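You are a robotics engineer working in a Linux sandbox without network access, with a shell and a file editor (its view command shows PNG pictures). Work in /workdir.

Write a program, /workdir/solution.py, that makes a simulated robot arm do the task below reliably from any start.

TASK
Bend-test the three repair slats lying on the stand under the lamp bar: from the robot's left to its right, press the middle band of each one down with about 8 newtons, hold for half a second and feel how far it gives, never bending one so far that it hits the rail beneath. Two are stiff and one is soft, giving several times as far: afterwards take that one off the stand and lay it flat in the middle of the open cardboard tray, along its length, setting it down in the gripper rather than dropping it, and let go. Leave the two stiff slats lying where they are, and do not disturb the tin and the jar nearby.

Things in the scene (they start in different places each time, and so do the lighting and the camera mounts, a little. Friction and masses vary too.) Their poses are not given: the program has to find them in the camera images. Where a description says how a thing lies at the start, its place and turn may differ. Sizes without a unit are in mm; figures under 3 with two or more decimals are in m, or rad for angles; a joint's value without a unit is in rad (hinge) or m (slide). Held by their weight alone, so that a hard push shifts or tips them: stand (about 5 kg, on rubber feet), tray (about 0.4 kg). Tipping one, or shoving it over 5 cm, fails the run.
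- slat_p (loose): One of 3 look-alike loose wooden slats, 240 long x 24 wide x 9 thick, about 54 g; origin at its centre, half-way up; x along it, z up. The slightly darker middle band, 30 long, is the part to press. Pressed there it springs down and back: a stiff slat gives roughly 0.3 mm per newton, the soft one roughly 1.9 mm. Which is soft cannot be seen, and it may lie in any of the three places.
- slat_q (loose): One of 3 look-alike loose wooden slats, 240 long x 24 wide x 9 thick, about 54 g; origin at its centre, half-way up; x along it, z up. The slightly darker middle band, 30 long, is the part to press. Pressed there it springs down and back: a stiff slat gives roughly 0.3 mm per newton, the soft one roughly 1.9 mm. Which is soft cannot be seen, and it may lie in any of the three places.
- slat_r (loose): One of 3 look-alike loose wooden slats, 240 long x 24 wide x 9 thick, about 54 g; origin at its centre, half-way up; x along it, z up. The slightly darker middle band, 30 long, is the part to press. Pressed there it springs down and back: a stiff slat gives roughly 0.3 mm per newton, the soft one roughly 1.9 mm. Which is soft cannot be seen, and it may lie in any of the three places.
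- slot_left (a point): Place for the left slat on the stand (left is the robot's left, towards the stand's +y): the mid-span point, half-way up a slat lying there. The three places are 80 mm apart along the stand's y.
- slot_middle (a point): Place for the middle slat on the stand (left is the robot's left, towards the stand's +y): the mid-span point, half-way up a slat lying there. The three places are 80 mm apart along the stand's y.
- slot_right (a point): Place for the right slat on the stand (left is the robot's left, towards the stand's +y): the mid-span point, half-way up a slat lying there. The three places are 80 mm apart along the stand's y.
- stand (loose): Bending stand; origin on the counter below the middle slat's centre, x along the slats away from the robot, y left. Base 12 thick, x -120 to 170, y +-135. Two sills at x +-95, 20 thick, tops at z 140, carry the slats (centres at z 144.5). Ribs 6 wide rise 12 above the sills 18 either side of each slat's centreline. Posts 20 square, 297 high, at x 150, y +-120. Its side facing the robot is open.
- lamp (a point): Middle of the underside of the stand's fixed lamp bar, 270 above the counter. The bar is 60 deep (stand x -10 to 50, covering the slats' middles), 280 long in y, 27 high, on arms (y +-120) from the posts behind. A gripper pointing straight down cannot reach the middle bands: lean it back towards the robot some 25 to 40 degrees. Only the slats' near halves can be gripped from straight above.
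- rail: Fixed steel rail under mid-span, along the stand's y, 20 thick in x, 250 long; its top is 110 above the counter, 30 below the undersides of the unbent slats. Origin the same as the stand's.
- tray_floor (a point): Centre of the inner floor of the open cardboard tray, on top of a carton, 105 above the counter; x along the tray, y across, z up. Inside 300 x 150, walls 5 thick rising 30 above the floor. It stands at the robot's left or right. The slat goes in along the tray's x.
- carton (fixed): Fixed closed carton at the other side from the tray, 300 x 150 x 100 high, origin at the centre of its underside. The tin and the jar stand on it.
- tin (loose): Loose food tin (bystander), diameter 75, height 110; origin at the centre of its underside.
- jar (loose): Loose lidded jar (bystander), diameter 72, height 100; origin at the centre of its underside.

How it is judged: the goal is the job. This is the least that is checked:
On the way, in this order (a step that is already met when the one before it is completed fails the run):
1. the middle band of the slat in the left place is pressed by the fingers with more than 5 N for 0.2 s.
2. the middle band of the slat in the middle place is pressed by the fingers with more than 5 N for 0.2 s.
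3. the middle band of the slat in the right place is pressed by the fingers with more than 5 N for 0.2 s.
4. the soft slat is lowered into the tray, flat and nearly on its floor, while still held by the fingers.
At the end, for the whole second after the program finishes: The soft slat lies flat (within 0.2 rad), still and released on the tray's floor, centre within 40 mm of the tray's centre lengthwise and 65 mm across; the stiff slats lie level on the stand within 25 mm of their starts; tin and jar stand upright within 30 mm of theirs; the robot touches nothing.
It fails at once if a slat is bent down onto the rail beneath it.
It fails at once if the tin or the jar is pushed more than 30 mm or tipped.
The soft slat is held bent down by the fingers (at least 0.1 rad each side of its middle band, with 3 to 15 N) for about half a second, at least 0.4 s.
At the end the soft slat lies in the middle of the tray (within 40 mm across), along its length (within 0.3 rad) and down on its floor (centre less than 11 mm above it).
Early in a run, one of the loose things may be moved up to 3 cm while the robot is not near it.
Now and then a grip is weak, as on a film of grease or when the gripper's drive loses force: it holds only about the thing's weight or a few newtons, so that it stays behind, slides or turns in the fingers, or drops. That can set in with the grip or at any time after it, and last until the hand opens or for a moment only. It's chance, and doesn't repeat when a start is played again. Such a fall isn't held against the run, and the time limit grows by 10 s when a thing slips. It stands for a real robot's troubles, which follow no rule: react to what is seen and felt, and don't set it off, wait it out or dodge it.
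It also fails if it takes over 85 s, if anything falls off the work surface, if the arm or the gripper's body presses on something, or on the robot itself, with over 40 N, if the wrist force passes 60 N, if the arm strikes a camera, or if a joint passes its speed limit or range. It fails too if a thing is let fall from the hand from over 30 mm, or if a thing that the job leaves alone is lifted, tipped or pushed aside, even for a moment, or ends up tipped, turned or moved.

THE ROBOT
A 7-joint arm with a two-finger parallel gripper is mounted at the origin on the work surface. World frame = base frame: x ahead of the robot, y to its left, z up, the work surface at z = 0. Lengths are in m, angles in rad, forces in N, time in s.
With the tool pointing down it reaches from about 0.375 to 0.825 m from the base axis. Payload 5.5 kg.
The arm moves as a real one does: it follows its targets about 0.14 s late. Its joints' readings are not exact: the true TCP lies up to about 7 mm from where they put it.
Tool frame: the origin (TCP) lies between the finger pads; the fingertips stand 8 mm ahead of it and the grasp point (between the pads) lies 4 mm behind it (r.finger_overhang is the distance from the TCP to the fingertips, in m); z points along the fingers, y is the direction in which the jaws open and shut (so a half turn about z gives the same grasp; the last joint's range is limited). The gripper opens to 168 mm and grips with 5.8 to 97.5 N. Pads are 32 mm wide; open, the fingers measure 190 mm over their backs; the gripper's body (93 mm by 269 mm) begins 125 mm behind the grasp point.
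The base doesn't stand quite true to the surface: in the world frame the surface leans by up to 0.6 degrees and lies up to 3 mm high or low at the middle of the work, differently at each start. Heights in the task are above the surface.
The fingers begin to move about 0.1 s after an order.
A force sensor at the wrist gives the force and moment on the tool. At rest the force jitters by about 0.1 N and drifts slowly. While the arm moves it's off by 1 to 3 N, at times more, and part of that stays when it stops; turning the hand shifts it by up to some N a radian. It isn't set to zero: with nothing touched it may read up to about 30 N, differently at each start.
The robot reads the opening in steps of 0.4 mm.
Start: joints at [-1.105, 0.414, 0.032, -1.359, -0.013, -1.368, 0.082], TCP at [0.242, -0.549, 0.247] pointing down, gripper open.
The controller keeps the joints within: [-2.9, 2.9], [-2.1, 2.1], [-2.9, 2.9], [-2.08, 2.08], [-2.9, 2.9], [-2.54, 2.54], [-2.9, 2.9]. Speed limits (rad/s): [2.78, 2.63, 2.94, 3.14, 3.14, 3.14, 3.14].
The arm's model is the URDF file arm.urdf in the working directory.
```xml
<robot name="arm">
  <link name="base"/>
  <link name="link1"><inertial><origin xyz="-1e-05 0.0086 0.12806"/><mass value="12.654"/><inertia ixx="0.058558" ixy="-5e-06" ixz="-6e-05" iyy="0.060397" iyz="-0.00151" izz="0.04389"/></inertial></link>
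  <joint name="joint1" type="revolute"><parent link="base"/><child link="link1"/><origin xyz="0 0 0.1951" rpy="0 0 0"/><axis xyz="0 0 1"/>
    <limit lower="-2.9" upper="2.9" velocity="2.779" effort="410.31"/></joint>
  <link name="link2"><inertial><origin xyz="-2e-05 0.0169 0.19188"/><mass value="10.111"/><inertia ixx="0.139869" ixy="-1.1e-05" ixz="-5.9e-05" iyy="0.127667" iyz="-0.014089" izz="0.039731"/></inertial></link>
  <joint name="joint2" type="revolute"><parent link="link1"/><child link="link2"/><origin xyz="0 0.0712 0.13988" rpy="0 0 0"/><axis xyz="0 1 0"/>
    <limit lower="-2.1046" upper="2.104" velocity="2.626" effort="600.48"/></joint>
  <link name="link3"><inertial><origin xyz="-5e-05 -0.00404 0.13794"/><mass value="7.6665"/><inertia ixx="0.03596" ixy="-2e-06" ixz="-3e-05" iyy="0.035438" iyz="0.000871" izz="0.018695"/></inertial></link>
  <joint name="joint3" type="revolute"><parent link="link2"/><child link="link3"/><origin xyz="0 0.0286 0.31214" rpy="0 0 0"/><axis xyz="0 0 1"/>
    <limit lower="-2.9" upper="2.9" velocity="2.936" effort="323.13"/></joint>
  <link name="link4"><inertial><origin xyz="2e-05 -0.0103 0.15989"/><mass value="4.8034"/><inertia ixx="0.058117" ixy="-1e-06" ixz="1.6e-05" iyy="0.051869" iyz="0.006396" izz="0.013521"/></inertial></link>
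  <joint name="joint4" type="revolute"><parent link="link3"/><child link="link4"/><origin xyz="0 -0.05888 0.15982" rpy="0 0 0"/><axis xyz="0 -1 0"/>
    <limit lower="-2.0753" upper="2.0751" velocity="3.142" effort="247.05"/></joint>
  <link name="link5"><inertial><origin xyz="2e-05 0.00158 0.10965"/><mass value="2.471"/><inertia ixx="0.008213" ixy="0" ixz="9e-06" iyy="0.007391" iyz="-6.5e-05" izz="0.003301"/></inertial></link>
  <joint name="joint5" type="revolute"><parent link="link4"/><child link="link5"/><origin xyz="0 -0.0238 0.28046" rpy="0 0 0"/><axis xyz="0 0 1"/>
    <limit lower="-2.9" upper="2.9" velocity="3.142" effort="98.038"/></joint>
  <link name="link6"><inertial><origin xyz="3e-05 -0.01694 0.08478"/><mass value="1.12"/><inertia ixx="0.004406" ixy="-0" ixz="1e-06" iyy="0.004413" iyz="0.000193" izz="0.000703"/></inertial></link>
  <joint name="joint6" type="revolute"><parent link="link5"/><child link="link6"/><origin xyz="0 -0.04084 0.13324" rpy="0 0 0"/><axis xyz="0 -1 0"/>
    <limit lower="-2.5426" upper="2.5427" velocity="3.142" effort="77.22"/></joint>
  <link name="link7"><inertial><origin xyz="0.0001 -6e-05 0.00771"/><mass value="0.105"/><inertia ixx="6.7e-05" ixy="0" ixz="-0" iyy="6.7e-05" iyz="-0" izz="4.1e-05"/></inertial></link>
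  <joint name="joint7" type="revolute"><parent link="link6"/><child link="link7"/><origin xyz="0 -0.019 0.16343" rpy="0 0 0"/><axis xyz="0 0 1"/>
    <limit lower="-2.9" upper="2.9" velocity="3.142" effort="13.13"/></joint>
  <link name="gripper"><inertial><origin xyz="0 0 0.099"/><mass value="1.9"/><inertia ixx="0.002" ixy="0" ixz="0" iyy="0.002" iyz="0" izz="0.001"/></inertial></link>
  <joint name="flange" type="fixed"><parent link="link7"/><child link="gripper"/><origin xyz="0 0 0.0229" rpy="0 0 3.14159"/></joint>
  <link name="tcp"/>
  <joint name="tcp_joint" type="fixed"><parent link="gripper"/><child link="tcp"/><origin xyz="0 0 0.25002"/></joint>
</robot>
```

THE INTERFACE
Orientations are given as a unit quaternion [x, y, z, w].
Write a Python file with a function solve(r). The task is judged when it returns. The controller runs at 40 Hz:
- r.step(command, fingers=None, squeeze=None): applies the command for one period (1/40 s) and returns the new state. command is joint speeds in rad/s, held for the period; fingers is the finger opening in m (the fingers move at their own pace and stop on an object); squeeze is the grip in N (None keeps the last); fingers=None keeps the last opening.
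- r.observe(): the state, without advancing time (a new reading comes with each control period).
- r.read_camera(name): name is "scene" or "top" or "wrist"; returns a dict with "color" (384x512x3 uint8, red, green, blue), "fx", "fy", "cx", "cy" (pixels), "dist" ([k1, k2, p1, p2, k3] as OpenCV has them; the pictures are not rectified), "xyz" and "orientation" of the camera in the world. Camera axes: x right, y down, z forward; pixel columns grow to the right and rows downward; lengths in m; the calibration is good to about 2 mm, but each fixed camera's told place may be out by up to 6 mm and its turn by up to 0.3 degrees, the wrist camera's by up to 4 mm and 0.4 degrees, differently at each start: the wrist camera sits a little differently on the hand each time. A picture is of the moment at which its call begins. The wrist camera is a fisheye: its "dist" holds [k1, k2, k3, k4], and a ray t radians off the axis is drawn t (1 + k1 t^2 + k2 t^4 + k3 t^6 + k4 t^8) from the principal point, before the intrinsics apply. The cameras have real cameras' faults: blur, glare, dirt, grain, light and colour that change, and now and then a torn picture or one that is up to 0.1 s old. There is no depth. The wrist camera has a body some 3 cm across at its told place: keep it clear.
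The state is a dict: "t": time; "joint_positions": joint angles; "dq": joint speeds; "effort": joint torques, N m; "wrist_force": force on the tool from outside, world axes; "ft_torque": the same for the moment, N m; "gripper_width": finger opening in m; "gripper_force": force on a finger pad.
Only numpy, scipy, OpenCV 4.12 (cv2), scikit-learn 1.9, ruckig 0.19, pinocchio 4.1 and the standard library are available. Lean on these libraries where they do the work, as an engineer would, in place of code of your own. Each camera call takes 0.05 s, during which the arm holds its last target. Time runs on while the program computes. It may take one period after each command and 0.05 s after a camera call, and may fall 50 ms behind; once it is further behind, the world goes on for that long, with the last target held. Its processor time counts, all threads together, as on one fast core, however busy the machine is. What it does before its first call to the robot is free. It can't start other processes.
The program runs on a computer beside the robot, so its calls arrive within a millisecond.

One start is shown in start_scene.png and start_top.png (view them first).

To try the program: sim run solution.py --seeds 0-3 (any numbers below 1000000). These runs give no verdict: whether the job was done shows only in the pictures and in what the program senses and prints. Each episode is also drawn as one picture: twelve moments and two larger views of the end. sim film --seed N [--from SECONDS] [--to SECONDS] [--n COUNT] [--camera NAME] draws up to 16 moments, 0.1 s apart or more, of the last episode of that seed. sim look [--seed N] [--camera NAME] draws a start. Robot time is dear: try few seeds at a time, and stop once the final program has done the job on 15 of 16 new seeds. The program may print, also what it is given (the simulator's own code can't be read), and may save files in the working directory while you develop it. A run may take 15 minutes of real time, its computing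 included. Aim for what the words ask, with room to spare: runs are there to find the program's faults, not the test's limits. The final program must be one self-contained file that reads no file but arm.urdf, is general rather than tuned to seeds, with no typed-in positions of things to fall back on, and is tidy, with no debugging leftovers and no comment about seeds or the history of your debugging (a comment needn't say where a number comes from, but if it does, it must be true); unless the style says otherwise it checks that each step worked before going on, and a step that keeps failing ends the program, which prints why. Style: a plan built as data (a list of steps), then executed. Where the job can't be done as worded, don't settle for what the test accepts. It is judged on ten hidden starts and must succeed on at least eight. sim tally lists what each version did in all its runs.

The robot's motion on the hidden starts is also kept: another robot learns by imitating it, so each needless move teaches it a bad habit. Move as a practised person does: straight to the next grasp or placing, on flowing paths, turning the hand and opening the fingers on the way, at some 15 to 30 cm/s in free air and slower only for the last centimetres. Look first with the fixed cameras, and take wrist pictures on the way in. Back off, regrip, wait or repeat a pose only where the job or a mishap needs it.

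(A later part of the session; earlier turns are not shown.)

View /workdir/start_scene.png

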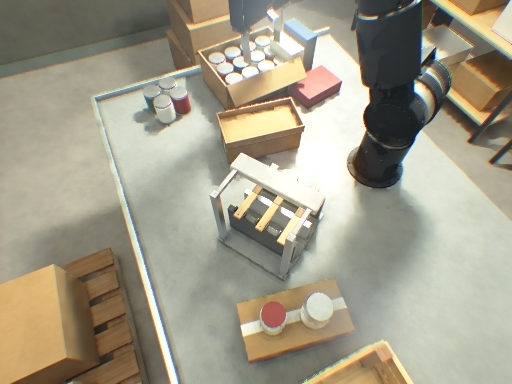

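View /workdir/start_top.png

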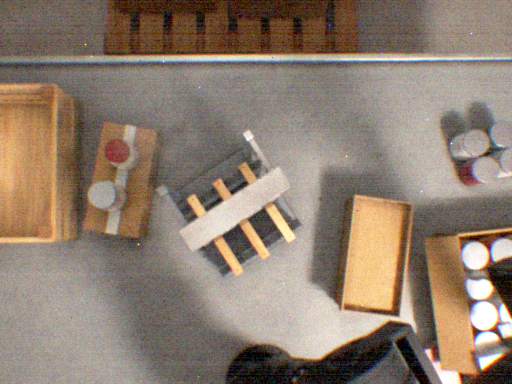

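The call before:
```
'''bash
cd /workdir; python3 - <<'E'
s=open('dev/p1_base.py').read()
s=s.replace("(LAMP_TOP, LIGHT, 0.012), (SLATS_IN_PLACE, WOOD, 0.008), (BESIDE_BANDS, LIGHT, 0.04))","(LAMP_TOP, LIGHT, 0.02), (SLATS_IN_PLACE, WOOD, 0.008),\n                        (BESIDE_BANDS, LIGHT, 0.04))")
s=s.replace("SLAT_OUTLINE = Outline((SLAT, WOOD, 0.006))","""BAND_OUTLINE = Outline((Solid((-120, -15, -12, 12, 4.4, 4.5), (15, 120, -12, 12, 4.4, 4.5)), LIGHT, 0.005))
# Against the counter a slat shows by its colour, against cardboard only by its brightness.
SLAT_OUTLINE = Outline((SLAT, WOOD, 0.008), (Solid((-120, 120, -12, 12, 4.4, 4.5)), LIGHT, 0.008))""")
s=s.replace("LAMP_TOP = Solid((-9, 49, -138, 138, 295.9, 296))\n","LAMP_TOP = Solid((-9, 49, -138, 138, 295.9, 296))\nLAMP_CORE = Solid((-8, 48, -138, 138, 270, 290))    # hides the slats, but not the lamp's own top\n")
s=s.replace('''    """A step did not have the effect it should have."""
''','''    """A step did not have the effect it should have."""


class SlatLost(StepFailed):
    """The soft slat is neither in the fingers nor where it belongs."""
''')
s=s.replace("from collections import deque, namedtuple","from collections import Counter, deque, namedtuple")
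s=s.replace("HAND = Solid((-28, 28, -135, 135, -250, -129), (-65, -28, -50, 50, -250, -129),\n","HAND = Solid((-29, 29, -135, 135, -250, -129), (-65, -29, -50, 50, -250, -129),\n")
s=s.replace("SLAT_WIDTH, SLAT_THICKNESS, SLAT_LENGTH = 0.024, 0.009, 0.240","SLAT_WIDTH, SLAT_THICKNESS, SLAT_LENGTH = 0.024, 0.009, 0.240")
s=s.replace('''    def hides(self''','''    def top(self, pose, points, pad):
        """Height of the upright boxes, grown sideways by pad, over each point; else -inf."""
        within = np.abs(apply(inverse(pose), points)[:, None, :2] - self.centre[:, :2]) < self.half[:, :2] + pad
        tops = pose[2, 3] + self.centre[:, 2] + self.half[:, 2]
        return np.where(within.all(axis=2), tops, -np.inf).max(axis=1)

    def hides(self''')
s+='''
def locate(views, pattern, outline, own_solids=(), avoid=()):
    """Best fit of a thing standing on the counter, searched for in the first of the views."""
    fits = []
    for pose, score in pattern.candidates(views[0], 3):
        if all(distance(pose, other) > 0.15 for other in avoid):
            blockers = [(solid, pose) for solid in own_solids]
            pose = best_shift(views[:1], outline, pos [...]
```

```text
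0 [0.56 0.02] -0.26 tray [-0.27  0.3 ] [30.  0.] t=4.0 v=1.7 room=0.311 gap=25,49 | 30/6 (0,0,0.00) w0 46 0.01+0.01s 40/3 (0,0,0.00) w0 46 0.01+0.01s 30/6 (0,0,0.00) w0 46 0.01+0.01s
3 [0.49 0.03] 0.30 tray [-0.    0.34] [26.  0.] t=3.9 v=1.2 room=0.087 gap=16,50 | 28/6 (0,0,0.00) w0 46 0.01+0.01s 26/7 (0,0,0.00) w1 46 0.02+0.02s 28/6 (0,0,0.00) w1 46 0.02+0.02s
4 [0.55 0.03] 0.18 tray [-0.09  0.28] [30.  0.] t=4.0 v=1.3 room=0.173 gap=21,46 | 30/6 (0,-0,-0.00) w0 46 0.01+0.01s 30/-6 (0,-0,-0.00) w0 46 0.02+0.01s 30/-6 (0,-0,-0.00) w0 46 0.02+0.01s
5 [0.66 0.01] 0.15 tray [-0.31 -0.3 ] [30.  0.] t=4.1 v=1.2 room=0.404 gap=23,48 | 30/6 (0,0,0.00) w0 46 0.01+0.01s 30/6 (0,0,0.00) w0 46 0.01+0.01s 40/3 (0,0,0.00) w0 46 0.01+0.01s
8 [0.7  0.04] -0.08 tray [-0.17 -0.4 ] [30.  0.] t=4.2 v=1.2 room=0.585 gap=19,45 | 30/6 (0,0,-0.00) w0 46 0.01+0.01s 30/6 (0,0,-0.00) w0 46 0.01+0.01s 40/3 (0,0,-0.00) w0 46 0.01+0.01s
9 [ 0.65 -0.02] 0.19 tray [-0.09  0.43] [30.  0.] t=4.0 v=1.1 room=0.387 gap=17,37 | 30/6 (0,0,0.00) w0 46 0.01+0.01s 30/6 (0,0,0.00) w0 46 0.01+0.01s 40/3 (0,0,0.00) w0 46 0.01+0.01s
10 [0.61 0.03] -0.27 tray [-0.27  0.27] [30. -0.] t=4.1 v=1.4 room=0.447 gap=24,49 | 30/6 (-0,0,0.00) w0 46 0.01+0.01s 40/3 (-0,0,0.00) w0 46 0.01+0.01s 30/6 (-0,0,0.00) w0 46 0.01+0.01s
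11 [0.64 0.03] 0.12 tray [-0.11 -0.28] [30.  0.] t=4.1 v=1.2 room=0.381 gap=16,40 | 40/3 (0,0,-0.00) w0 46 0.01+0.01s 40/3 (0,0,-0.00) w0 46 0.01+0.01s 30/6 (0,0,-0.00) w0 46 0.01+0.01s
12 [ 0.64 -0.12] -0.25 tray [-0.22 -0.27] [30. -0.] t=3.8 v=1.3 room=0.449 gap=19,44 | 30/6 (0,0,-0.00) w0 46 0.01+0.01s 30/6 (0,0,-0.00) w0 46 0.01+0.01s 40/3 (0,0,-0.00) w0 46 0.01+0.01s
13 [ 0.57 -0.01] 0.20 tray [-0.05 -0.28] [30. -0.] t=3.9 v=1.2 room=0.195 gap=19,44 | 30/6 (0,0,0.00) w0 46 0.01+0.01s 40/3 (0,0,0.00) w0 46 0.01+0.01s 40/3 (0,0,0.00) w0 46 0.01+0.01s
14 [ 0.6  -0.05] -0.43 tray [-0.08 -0.35] [30.  0.] t=3.9 v=1.5 room=0.444 gap=16,42 | 40/3 (0,0,0.00) w1 46 0.03+0.02s 30/6 (0,0,0.00) w0 46 0.01+0.01s 30/6 (0,0,0.00) w0 46 0.01+0.01s
15 [0.58 0.01] 0.03 tray [-0.1 -0.3] [30.  0.] t=4.0 v=1.3 room=0.260 gap=16,40 | 40/3 (0,0,0.00) w1 46 0.01+0.01s 40/3 (0,0,0.00) w0 46 0.01+0.01s 40/3 (0,0,0.00) w0 46 0.01+0.01s
16 [ 0.66 -0.06] -0.62 tray [-0.04 -0.35] [30.  0.] t=4.0 v=1.4 room=0.530 gap=17,42 | 30/6 (0,0,0.00) w0 46 0.01+0.01s 30/6 (0,0,0.00) w0 46 0.01+0.01s 40/3 (0,0,0.00) w0 46 0.01+0.01s
17 [ 0.53 -0.03] 0.00 tray [-0.21 -0.25] [30.  0.] t=3.8 v=1.3 room=0.138 gap=25,49 | 26/7 (0,0,0.00) w0 46 0.01+0.01s 24/-5 (0,0,0.00) w0 46 0.02+0.01s 24/-5 (0,0,0.00) w0 46 0.02+0.01s
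18 [ 0.51 -0.  ] -0.21 tray [ 0.03 -0.25] [30.  0.] t=3.9 v=1.5 room=0.177 gap=22,47 | 30/-6 (0,0,-0.00) w1 46 0.03+0.02s 30/-6 (0,0,-0.00) w1 46 0.02+0.01s 28/-6 (0,0,-0.00) w1 46 0.02+0.01s
20 [ 0.5  -0.07] 0.04 tray [-0.15 -0.24] [30.  0.] t=3.7 v=1.3 room=0.070 gap=16,40 | 28/-6 (0,0,0.00) w0 46 0.02+0.01s 30/6 (0,0,0.00) w0 46 0.01+0.01s 30/-6 (0,0,0.00) w0 46 0.02+0.01s
21 [0.57 0.04] -0.34 tray [-0.16  0.29] [30. -0.] t=4.1 v=1.8 room=0.362 gap=24,39 | 30/6 (-0,0,0.00) w0 46 0.01+0.01s 40/3 (-0,0,0.00) w0 46 0.01+0.01s 30/6 (-0,0,0.00) w0 46 0.01+0.01s
26 [0.5  0.14] 0.23 tray [-0.04 -0.41] [30.  0.] t=4.3 v=1.7 room=0.162 gap=16,40 | FAIL there is no grip on the slat that the hand can get to
27 [0.47 0.04] -0.17 tray [-0.05 -0.38] [24.  0.] t=4.0 v=1.5 room=0.212 gap=9,48 | 24/-5 (0,0,0.00) w0 46 0.02+0.01s 24/-5 (0,0,0.00) w0 46 0.02+0.01s 24/-5 (0,0,0.00) w0 46 0.02+0.01s
28 [0.48 0.04] 0.52 tray [0.11 0.36] [26.  0.] t=4.0 v=1.2 room=0.069 gap=16,51 | 26/7 (0,-0,0.00) w1 46 0.01+0.01s 24/-5 (0,-0,0.00) w1 46 0.75+0.05s 24/-5 (0,-0,0.00) w1 46 0.81+0.02s
30 [0.65 0.05] 0.25 tray [-0.19  0.29] [30.  0.] t=4.2 v=1.1 room=0.380 gap=23,47 | 30/6 (0,0,-0.00) w0 46 0.01+0.01s 30/-6 (0,0,-0.00) w0 46 0.02+0.01s 30/6 (0,0,-0.00) w0 46 0.01+0.01s
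31 [0.61 0.02] 0.20 tray [-0.22 -0.2 ] [30. -0.] t=4.0 v=1.2 room=0.286 gap=22,47 | 28/6 (0,0,0.00) w0 46 0.01+0.01s 28/6 (0,0,0.00) w0 46 0.01+0.01s 26/-5 (0,0,0.00) w0 46 0.02+0.01s
33 [ 0.46 -0.08] 0.32 tray [-0.19 -0.22] [24.  0.] t=3.7 v=1.4 room=0.064 gap=8,47 | 24/-5 (0,0,0.00) w0 46 0.01+0.01s 26/7 (0,0,0.00) w0 46 0.01+0.01s 40/3 (0,0,0.00) w0 46 0.01+0.01s
35 [0.48 0.08] 0.19 tray [0.06 0.29] [28.  0.] t=4.0 v=1.5 room=0.080 gap=16,45 | 28/6 (0,0,0.00) w1 46 0.02+0.02s 28/-6 (0,0,0.00) w1 46 0.05+0.04s 28/6 (0,0,0.00) w1 46 0.04+0.03s
36 [ 0.7 -0. ] -0.06 tray [-0.37  0.28] [30.  0.] t=4.1 v=1.2 room=0.556 gap=24,48 | 30/6 (-0,0,0.00) w0 46 0.01+0.01s 30/-6 (-0,0,0.00) w0 46 0.02+0.01s 30/6 (-0,0,0.00) w0 46 0.01+0.01s
37 [0.51 0.11] 0.25 tray [-0.14 -0.33] [30. -0.] t=4.2 v=1.5 room=0.112 gap=23,49 | 30/6 (0,0,-0.00) w0 46 0.01+0.01s 30/-6 (0,0,-0.00) w0 46 0.02+0.01s 30/6 (0,0,-0.00) w0 46 0.01+0.01s
40 [ 0.63 -0.02] 0.29 tray [-0.19 -0.22] [30.  0.] t=4.0 v=1.1 room=0.326 gap=17,41 | 30/6 (-0,0,0.00) w0 46 0.01+0.01s 30/6 (-0,0,0.00) w0 46 0.01+0.01s 40/3 (-0,0,0.00) w0 46 0.01+0.01s
42 [0.45 0.09] 0.19 tray [0.15 0.29] [24.  0.] t=4.1 v=1.6 room=0.102 gap=13,52 | 24/-5 (0,0,-0.00) w1 46 0.04+0.03s 24/-5 (0,0,-0.00) w1 46 0.06+0.05s 24/-5 (0,0,-0.00) w1 46 0.08+0.07s
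43 [ 0.6  -0.01] -0.14 tray [-0.17 -0.23] [30.  0.] t=3.9 v=1.4 room=0.324 gap=24,49 | 22/-4 (0,0,0.00) w0 46 0.02+0.01s 22/-4 (0,0,0.00) w0 46 0.02+0.01s 22/-4 (0,0,0.00) w0 46 0.02+0.01s
45 [0.48 0.05] -0.23 tray [ 0.04 -0.35] [26.  0.] t=4.1 v=1.7 room=0.226 gap=16,51 | 26/7 (-0,0,0.00) w1 46 0.02+0.02s 26/7 (-0,0,0.00) w1 46 0.02+0.02s 26/7 (-0,0,0.00) w1 46 0.01+0.01s
46 [0.6  0.02] -0.10 tray [ 0.03 -0.33] [30.  0.] t=4.0 v=1.4 room=0.339 gap=21,45 | 30/6 (0,0,0.00) w1 46 0.03+0.03s 40/3 (0,0,0.00) w1 46 0.02+0.01s 40/3 (0,0,0.00) w1 46 0.02+0.01s
47 [0.57 0.05] -0.03 tray [-0.15 -0.29] [30.  0.] t=4.1 v=1.4 room=0.276 gap=16,41 | 28/-6 (0,0,0.00) w0 46 0.02+0.01s 28/-6 (0,0,0.00) w0 46 0.02+0.01s 30/6 (0,0,0.00) w0 46 0.01+0.01s
48 [0.44 0.05] 0.59 tray [-0.25 -0.25] [24.   11.46] t=4.0 v=1.2 room=0.082 gap=16,54 | 18/-3 (0,-0,0.00) w0 46 0.02+0.01s 24/-5 (0,-0,0.00) w0 46 0.02+0.01s 28/6 (0,-0,0.00) w0 46 0.01+0.01s
0 [ 0.55 -0.01] -0.26 tray [-0.27  0.33] [30.  0.] t=3.9 v=1.6 room=0.283 gap=17,41 | 40/3 (0,0,0.00) w0 46 0.01+0.01s 30/6 (0,0,0.00) w0 46 0.01+0.01s 30/6 (0,0,0.00) w0 46 0.01+0.01s
4 [0.53 0.04] 0.18 tray [-0.07  0.26] [30.  0.] t=4.0 v=1.3 room=0.152 gap=16,40 | 30/-6 (0,-0,-0.00) w0 46 0.02+0.01s 30/6 (0,-0,-0.00) w0 46 0.01+0.01s 30/6 (0,-0,-0.00) w0 46 0.01+0.01s
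6 [ 0.54 -0.05] 0.19 tray [-0.14 -0.26] [30.  0.] t=3.8 v=1.2 room=0.140 gap=18,44 | 30/6 (0,0,0.00) w0 46 0.01+0.01s 30/-6 (0,0,0.00) w0 46 0.02+0.01s 30/6 (0,0,0.00) w0 46 0.01+0.01s
7 [ 0.5  -0.03] 0.13 tray [-0.08  0.35] [30. -0.] t=3.8 v=1.3 room=0.063 gap=19,45 | 30/6 (0,0,-0.00) w0 46 0.01+0.01s 30/-6 (0,0,-0.00) w0 46 0.02+0.01s 30/6 (0,0,-0.00) w0 46 0.01+0.01s
8 [0.71 0.03] -0.08 tray [-0.18 -0.39] [30.  0.] t=4.2 v=1.2 room=0.610 gap=17,42 | 40/3 (0,0,-0.00) w0 46 0.01+0.01s 30/6 (0,0,-0.00) w0 46 0.01+0.01s 30/6 (0,0,-0.00) w0 46 0.01+0.01s
10 [0.62 0.01] -0.27 tray [-0.28  0.29] [30. -0.] t=4.0 v=1.4 room=0.455 gap=16,41 | 40/3 (-0,0,0.00) w0 46 0.01+0.01s 40/3 (-0,0,0.00) w0 46 0.01+0.01s 30/6 (-0,0,0.00) w0 46 0.01+0.01s
16 [ 0.63 -0.06] -0.62 tray [-0.02 -0.33] [30.  0.] t=3.9 v=1.5 room=0.497 gap=16,40 | 30/-6 (0,0,0.00) w0 46 0.25+0.01s 30/6 (0,0,0.00) w0 46 0.01+0.01s 30/6 (0,0,0.00) w0 46 0.01+0.01s
17 [ 0.54 -0.06] 0.00 tray [-0.22 -0.22] [30.  0.] t=3.8 v=1.3 room=0.169 gap=17,42 | 24/-5 (0,0,0.00) w0 46 0.02+0.01s 26/7 (0,0,0.00) w0 46 0.01+0.01s 26/7 (0,0,0.00) w0 46 0.01+0.01s
20 [ 0.49 -0.07] 0.04 tray [-0.14 -0.23] [28.  0.] t=3.7 v=1.3 room=0.078 gap=16,46 | 28/-6 (0,0,0.00) w0 46 0.02+0.01s 28/6 (0,0,0.00) w0 46 0.01+0.01s 28/-6 (0,0,0.00) w0 46 0.02+0.01s
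22 [ 0.63 -0.08] -0.29 tray [-0.17 -0.27] [30.  0.] t=3.8 v=1.3 room=0.436 gap=21,46 | 30/6 (0,-0,-0.00) w0 46 0.01+0.01s 30/6 (0,-0,-0.00) w0 46 0.01+0.01s 40/3 (0,-0,-0.00) w0 46 0.01+0.01s
23 [ 0.7  -0.14] -0.04 tray [-0.32 -0.19] [30.  0.] t=3.8 v=1.2 room=0.529 gap=26,49 | 30/6 (0,0,-0.00) w0 46 0.01+0.01s 40/3 (0,0,-0.00) w0 46 0.01+0.01s 30/6 (0,0,-0.00) w0 46 0.01+0.01s
26 [0.53 0.14] 0.23 tray [-0.07 -0.4 ] [30.  0.] t=4.3 v=1.5 room=0.217 gap=16,41 | FAIL there is no grip on the slat that the hand can get to
27 [0.47 0.04] -0.17 tray [-0.04 -0.38] [24.  0.] t=4.0 v=1.5 room=0.185 gap=16,56 | 26/7 (0,0,0.00) w0 46 0.01+0.01s 24/-5 (0,0,0.00) w0 46 0.02+0.01s 24/-5 (0,0,0.00) w0 46 0.02+0.01s
28 [0.48 0.02] 0.52 tray [0.12 0.38] [26.  0.] t=4.0 v=1.2 room=0.075 gap=14,48 | 26/-5 (0,-0,0.00) w1 46 0.07+0.05s 24/-5 (0,-0,0.00) w1 46 0.48+0.06s 22/-4 (0,-0,0.00) w1 46 1.40+0.02s
29 [ 0.52 -0.08] -0.08 tray [-0.14 -0.28] [30.  0.] t=3.7 v=1.3 room=0.142 gap=17,42 | 30/-6 (0,0,0.00) w0 46 0.02+0.01s 30/6 (0,0,0.00) w0 46 0.01+0.01s 30/-6 (0,0,0.00) w0 46 0.02+0.01s
31 [0.58 0.03] 0.20 tray [-0.2  -0.22] [30. -0.] t=4.0 v=1.2 room=0.234 gap=19,45 | 26/-5 (0,0,0.00) w0 46 0.02+0.01s 26/-5 (0,0,0.00) w0 46 0.02+0.01s 26/-5 (0,0,0.00) w0 46 0.02+0.01s
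33 [ 0.48 -0.06] 0.32 tray [-0.22 -0.22] [26.  0.] t=3.7 v=1.3 room=0.077 gap=16,51 | 26/-5 (0,0,0.00) w0 46 0.02+0.01s 26/-5 (0,0,0.00) w0 46 0.02+0.01s 28/6 (0,0,0.00) w0 46 0.01+0.01s
34 [ 0.54 -0.06] -0.43 tray [-0.16  0.44] [30. -0.] t=3.8 v=1.7 room=0.283 gap=23,48 | 30/6 (0,-0,-0.00) w0 46 0.01+0.01s 30/6 (0,-0,-0.00) w0 46 0.01+0.01s 30/-6 (0,-0,-0.00) w0 46 0.02+0.01s
35 [0.46 0.1 ] 0.19 tray [0.07 0.26] [26.  0.] t=4.1 v=1.4 room=0.096 gap=16,50 | 26/-5 (0,20,-0.08) w1 46 0.06+0.02s 28/6 (0,20,-0.08) w1 46 0.06+0.04s 26/-5 (0,20,-0.08) w1 46 0.09+0.05s
41 [ 0.58 -0.07] -0.27 tray [-0.14  0.27] [30.  0.] t=3.8 v=1.4 room=0.318 gap=17,43 | 40/3 (-0,0,-0.00) w0 46 0.01+0.01s 30/6 (-0,0,-0.00) w0 46 0.01+0.01s 30/6 (-0,0,-0.00) w0 46 0.01+0.01s
43 [0.57 0.02] -0.14 tray [-0.14 -0.26] [30.  0.] t=4.0 v=1.4 room=0.309 gap=16,40 | 30/-6 (10,-20,0.16) w0 46 0.07+0.02s 22/-4 (0,0,0.00) w0 46 0.02+0.01s 22/-4 (0,0,0.00) w0 46 0.02+0.01s
44 [ 0.61 -0.02] -0.20 tray [ 0.04 -0.29] [30.  0.] t=3.9 v=1.3 room=0.385 gap=16,40 | 40/3 (0,0,0.00) w1 46 0.03+0.02s 40/3 (0,0,0.00) w1 46 0.02+0.01s 40/3 (0,0,0.00) w1 46 0.02+0.01s
45 [0.46 0.07] -0.23 tray [ 0.07 -0.36] [22. -0.] t=4.1 v=1.6 room=0.256 gap=9,54 | 22/-4 (-0,0,0.00) w1 46 0.34+0.02s 26/7 (-0,0,0.00) w1 46 0.02+0.01s 22/-4 (-0,0,0.00) w1 46 0.02+0.01s
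48 [0.46 0.07] 0.59 tray [-0.28 -0.26] [22.  0.] t=4.1 v=1.2 room=0.087 gap=10,55 | 22/-4 (0,-0,0.00) w0 46 0.02+0.01s 30/6 (0,-0,0.00) w0 46 0.01+0.01s 26/7 (0,-0,0.00) w0 46 0.01+0.01s
0 [ 0.54 -0.01] -0.26 tray [-0.26  0.33] [30.  0.] t=3.9 v=1.6 room=0.264 gap=17,42 | 40/3 (0,0,0.00) w0 46 0.01+0.01s 30/6 (0,0,0.00) w0 46 0.01+0.01s 30/6 (0,0,0.00) w0 46 0.01+0.01s
4 [0.52 0.06] 0.18 tray [-0.06  0.24] [30.  0.] t=4.0 v=1.4 room=0.119 gap=23,47 | 30/6 (0,-0,-0.00) w0 46 0.01+0.01s 30/6 (0,-0,-0.00) w0 46 0.01+0.01s 30/-6 (0,-0,-0.00) w0 46 0.02+0.01s
6 [ 0.55 -0.08] 0.19 tray [-0.15 -0.23] [30.  0.] t=3.8 v=1.2 room=0.161 gap=19,43 | 30/6 (0,0,0.00) w0 46 0.01+0.01s 40/3 (0,0,0.00) w0 46 0.01+0.01s 30/6 (0,0,0.00) w0 46 0.01+0.01s
8 [0.7  0.03] -0.08 tray [-0.18 -0.39] [30.  0.] t=4.2 v=1.2 room=0.603 gap=18,43 | 30/6 (0,0,-0.00) w0 46 0.01+0.01s 40/3 (0,0,-0.00) w0 46 0.01+0.01s 30/6 (0,0,-0.00) w0 46 0.01+0.01s
9 [ 0.66 -0.01] 0.19 tray [-0.1   0.41] [30.  0.] t=4.0 v=1.1 room=0.396 gap=25,36 | 30/6 (0,0,0.00) w0 46 0.01+0.01s 40/3 (0,0,0.00) w0 46 0.02+0.01s 30/6 (0,0,0.00) w0 46 0.01+0.01s
10 [0.61 0.  ] -0.27 tray [-0.27  0.3 ] [30. -0.] t=4.0 v=1.4 room=0.419 gap=18,43 | 30/6 (-0,0,0.00) w0 46 0.01+0.01s 30/6 (-0,0,0.00) w0 46 0.01+0.01s 40/3 (-0,0,0.00) w0 46 0.02+0.01s
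12 [ 0.64 -0.08] -0.25 tray [-0.21 -0.3 ] [30. -0.] t=3.8 v=1.3 room=0.447 gap=18,41 | 30/6 (0,0,-0.00) w0 46 0.01+0.01s 30/6 (0,0,-0.00) w0 46 0.01+0.01s 40/3 (0,0,-0.00) w0 46 0.01+0.01s
13 [0.56 0.02] 0.20 tray [-0.05 -0.3 ] [30. -0.] t=4.0 v=1.2 room=0.183 gap=25,50 | 30/6 (0,0,0.00) w0 46 0.01+0.01s 30/-6 (0,0,0.00) w0 46 0.02+0.01s 30/6 (0,0,0.00) w0 46 0.01+0.01s
15 [ 0.59 -0.01] 0.03 tray [-0.11 -0.27] [30.  0.] t=3.9 v=1.3 room=0.264 gap=24,48 | 30/6 (0,0,0.00) w0 46 0.01+0.01s 30/6 (0,0,0.00) w0 46 0.01+0.01s 40/3 (0,0,0.00) w0 46 0.01+0.01s
16 [ 0.63 -0.06] -0.62 tray [-0.02 -0.33] [30.  0.] t=3.9 v=1.5 room=0.494 gap=21,45 | 30/6 (0,0,0.00) w0 46 0.01+0.01s 30/-6 (0,0,0.00) w0 46 0.22+0.01s 40/3 (0,0,0.00) w1 46 0.04+0.03s
17 [ 0.56 -0.06] 0.00 tray [-0.23 -0.23] [30.  0.] t=3.8 v=1.3 room=0.201 gap=20,44 | 24/-5 (0,0,0.00) w0 46 0.02+0.01s 24/-5 (0,0,0.00) w0 46 0.02+0.01s 26/7 (0,0,0.00) w0 46 0.01+0.01s
18 [0.51 0.01] -0.21 tray [ 0.03 -0.26] [30.  0.] t=4.0 v=1.5 room=0.186 gap=19,45 | 30/-6 (0,0,-0.00) w1 46 0.03+0.02s 30/-6 (0,0,-0.00) w1 46 0.03+0.02s 30/-6 (0,0,-0.00) w1 46 0.02+0.01s
20 [ 0.49 -0.06] 0.04 tray [-0.14 -0.24] [28.  0.] t=3.7 v=1.3 room=0.082 gap=16,46 | 30/6 (0,0,0.00) w0 46 0.01+0.01s 28/6 (0,0,0.00) w0 46 0.01+0.01s 28/6 (0,0,0.00) w0 46 0.01+0.01s
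23 [ 0.67 -0.15] -0.04 tray [-0.28 -0.18] [30.  0.] t=3.8 v=1.2 room=0.475 gap=16,41 | 40/3 (0,0,-0.00) w0 46 0.01+0.01s 30/6 (0,0,-0.00) w0 46 0.01+0.01s 30/6 (0,0,-0.00) w0 46 0.01+0.01s
24 [ 0.59 -0.07] -0.34 tray [-0.37  0.34] [30. -0.] t=3.8 v=1.4 room=0.375 gap=18,42 | 30/6 (0,-0,-0.00) w0 46 0.01+0.01s 40/3 (0,-0,-0.00) w1 46 0.02+0.01s 40/3 (0,-0,-0.00) w1 46 0.02+0.01s
26 [0.5  0.14] 0.23 tray [-0.04 -0.41] [30.  0.] t=4.3 v=1.4 room=0.157 gap=20,45 | FAIL there is no grip on the slat that the hand can get to
27 [0.46 0.04] -0.17 tray [-0.04 -0.38] [22.  0.] t=4.0 v=1.5 room=0.198 gap=14,58 | 26/7 (0,0,0.00) w0 46 0.01+0.01s 26/7 (0,0,0.00) w0 46 0.01+0.01s 22/-4 (0,0,0.00) w0 46 0.02+0.01s
28 [0.5  0.05] 0.52 tray [0.1  0.36] [28.  0.] t=4.1 v=1.2 room=0.070 gap=18,47 | 28/6 (0,-0,0.00) w1 46 0.01+0.01s 28/6 (0,-0,0.00) w1 46 0.10+0.10s 26/-5 (0,-0,0.00) w1 46 0.54+0.02s
31 [0.61 0.05] 0.20 tray [-0.24 -0.24] [30. -0.] t=4.1 v=1.2 room=0.308 gap=25,49 | 28/6 (0,0,0.00) w0 46 0.01+0.01s 26/-5 (0,0,0.00) w0 46 0.02+0.01s 26/-5 (0,0,0.00) w0 46 0.02+0.01s
32 [ 0.63 -0.1 ] -0.02 tray [-0.08 -0.25] [30. -0.] t=3.8 v=1.2 room=0.344 gap=24,49 | 30/6 (0,0,0.00) w0 46 0.01+0.01s 30/6 (0,0,0.00) w0 46 0.01+0.01s 40/3 (0,0,0.00) w0 46 0.01+0.01s
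33 [ 0.47 -0.09] 0.32 tray [-0.2 -0.2] [24.  0.] t=3.7 v=1.4 room=0.077 gap=16,55 | 26/7 (0,0,0.00) w0 46 0.01+0.01s 28/6 (0,0,0.00) w0 46 0.01+0.01s 40/3 (0,0,0.00) w0 46 0.01+0.01s
35 [0.47 0.09] 0.19 tray [0.07 0.27] [26.  0.] t=4.1 v=1.6 room=0.103 gap=15,49 | 30/6 (0,20,0.00) w1 46 0.05+0.02s 28/6 (0,20,0.00) w1 46 0.06+0.03s 30/6 (0,20,0.00) w1 46 0.06+0.04s
36 [ 0.69 -0.01] -0.06 tray [-0.36  0.3 ] [30.  0.] t=4.1 v=1.2 room=0.532 gap=21,46 | 30/6 (-0,0,0.00) w0 46 0.01+0.01s 30/-6 (-0,0,0.00) w0 46 0.02+0.01s 30/6 (-0,0,0.00) w0 46 0.01+0.01s
38 [0.52 0.04] -0.05 tray [-0.03 -0.4 ] [30. -0.] t=4.0 v=1.6 room=0.182 gap=16,40 | 30/-6 (0,0,0.00) w0 46 0.02+0.01s 30/6 (0,0,0.00) w0 46 0.01+0.01s 30/6 (0,0,0.00) w0 46 0.01+0.01s
40 [ 0.64 -0.01] 0.29 tray [-0.2  -0.22] [30.  0.] t=4.0 v=1.1 room=0.328 gap=26,50 | 30/6 (-0,0,0.00) w0 46 0.01+0.01s 30/6 (-0,0,0.00) w0 46 0.01+0.01s 40/3 (-0,0,0.00) w0 46 0.01+0.01s
42 [0.45 0.08] 0.19 tray [0.16 0.29] [24.  0.] t=4.0 v=1.5 room=0.107 gap=9,48 | 24/-5 (0,0,-0.00) w1 46 0.04+0.03s 24/-5 (0,0,-0.00) w1 46 0.07+0.06s 26/7 (0,0,-0.00) w1 46 0.08+0.08s
43 [0.57 0.02] -0.14 tray [-0.14 -0.26] [30.  0.] t=4.0 v=1.5 room=0.306 gap=22,46 | 22/-4 (0,0,0.00) w0 46 0.03+0.01s 22/-4 (0,0,0.00) w0 46 0.03+0.01s 22/-4 (0,0,0.00) w0 46 0.02+0.01s
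44 [ 0.62 -0.04] -0.20 tray [ 0.03 -0.27] [30.  0.] t=3.9 v=1.3 room=0.388 gap=21,46 | 40/3 (0,0,0.00) w1 46 0.03+0.02s 40/3 (0,0,0.00) w1 46 0.02+0.01s 40/3 (0,0,0.00) w1 46 0.02+0.01s
45 [0.45 0.07] -0.23 tray [ 0.08 -0.36] [22. -0.] t=4.1 v=1.8 room=0.246 gap=9,54 | 22/-4 (-0,0,0.00) w1 46 0.30+0.02s 22/-4 (-0,0,0.00) w1 46 0.15+0.02s 22/-4 (-0,0,0.00) w1 46 0.02+0.01s
47 [0.56 0.06] -0.03 tray [-0.14 -0.3 ] [30.  0.] t=4.1 v=1.5 room=0.269 gap=16,40 | 28/-6 (0,0,0.00) w0 46 0.02+0.01s 30/6 (0,0,0.00) w0 46 0.01+0.01s 30/6 (0,0,0.00) w0 46 0.01+0.01s
48 [0.47 0.04] 0.59 tray [-0.27 -0.22] [24.  0.] t=4.0 v=1.2 room=0.070 gap=15,53 | 24/-5 (0,-0,0.00) w0 46 0.02+0.01s 30/6 (0,-0,0.00) w0 46 0.01+0.01s 30/6 (0,-0,0.00) w0 46 0.01+0.01s
```

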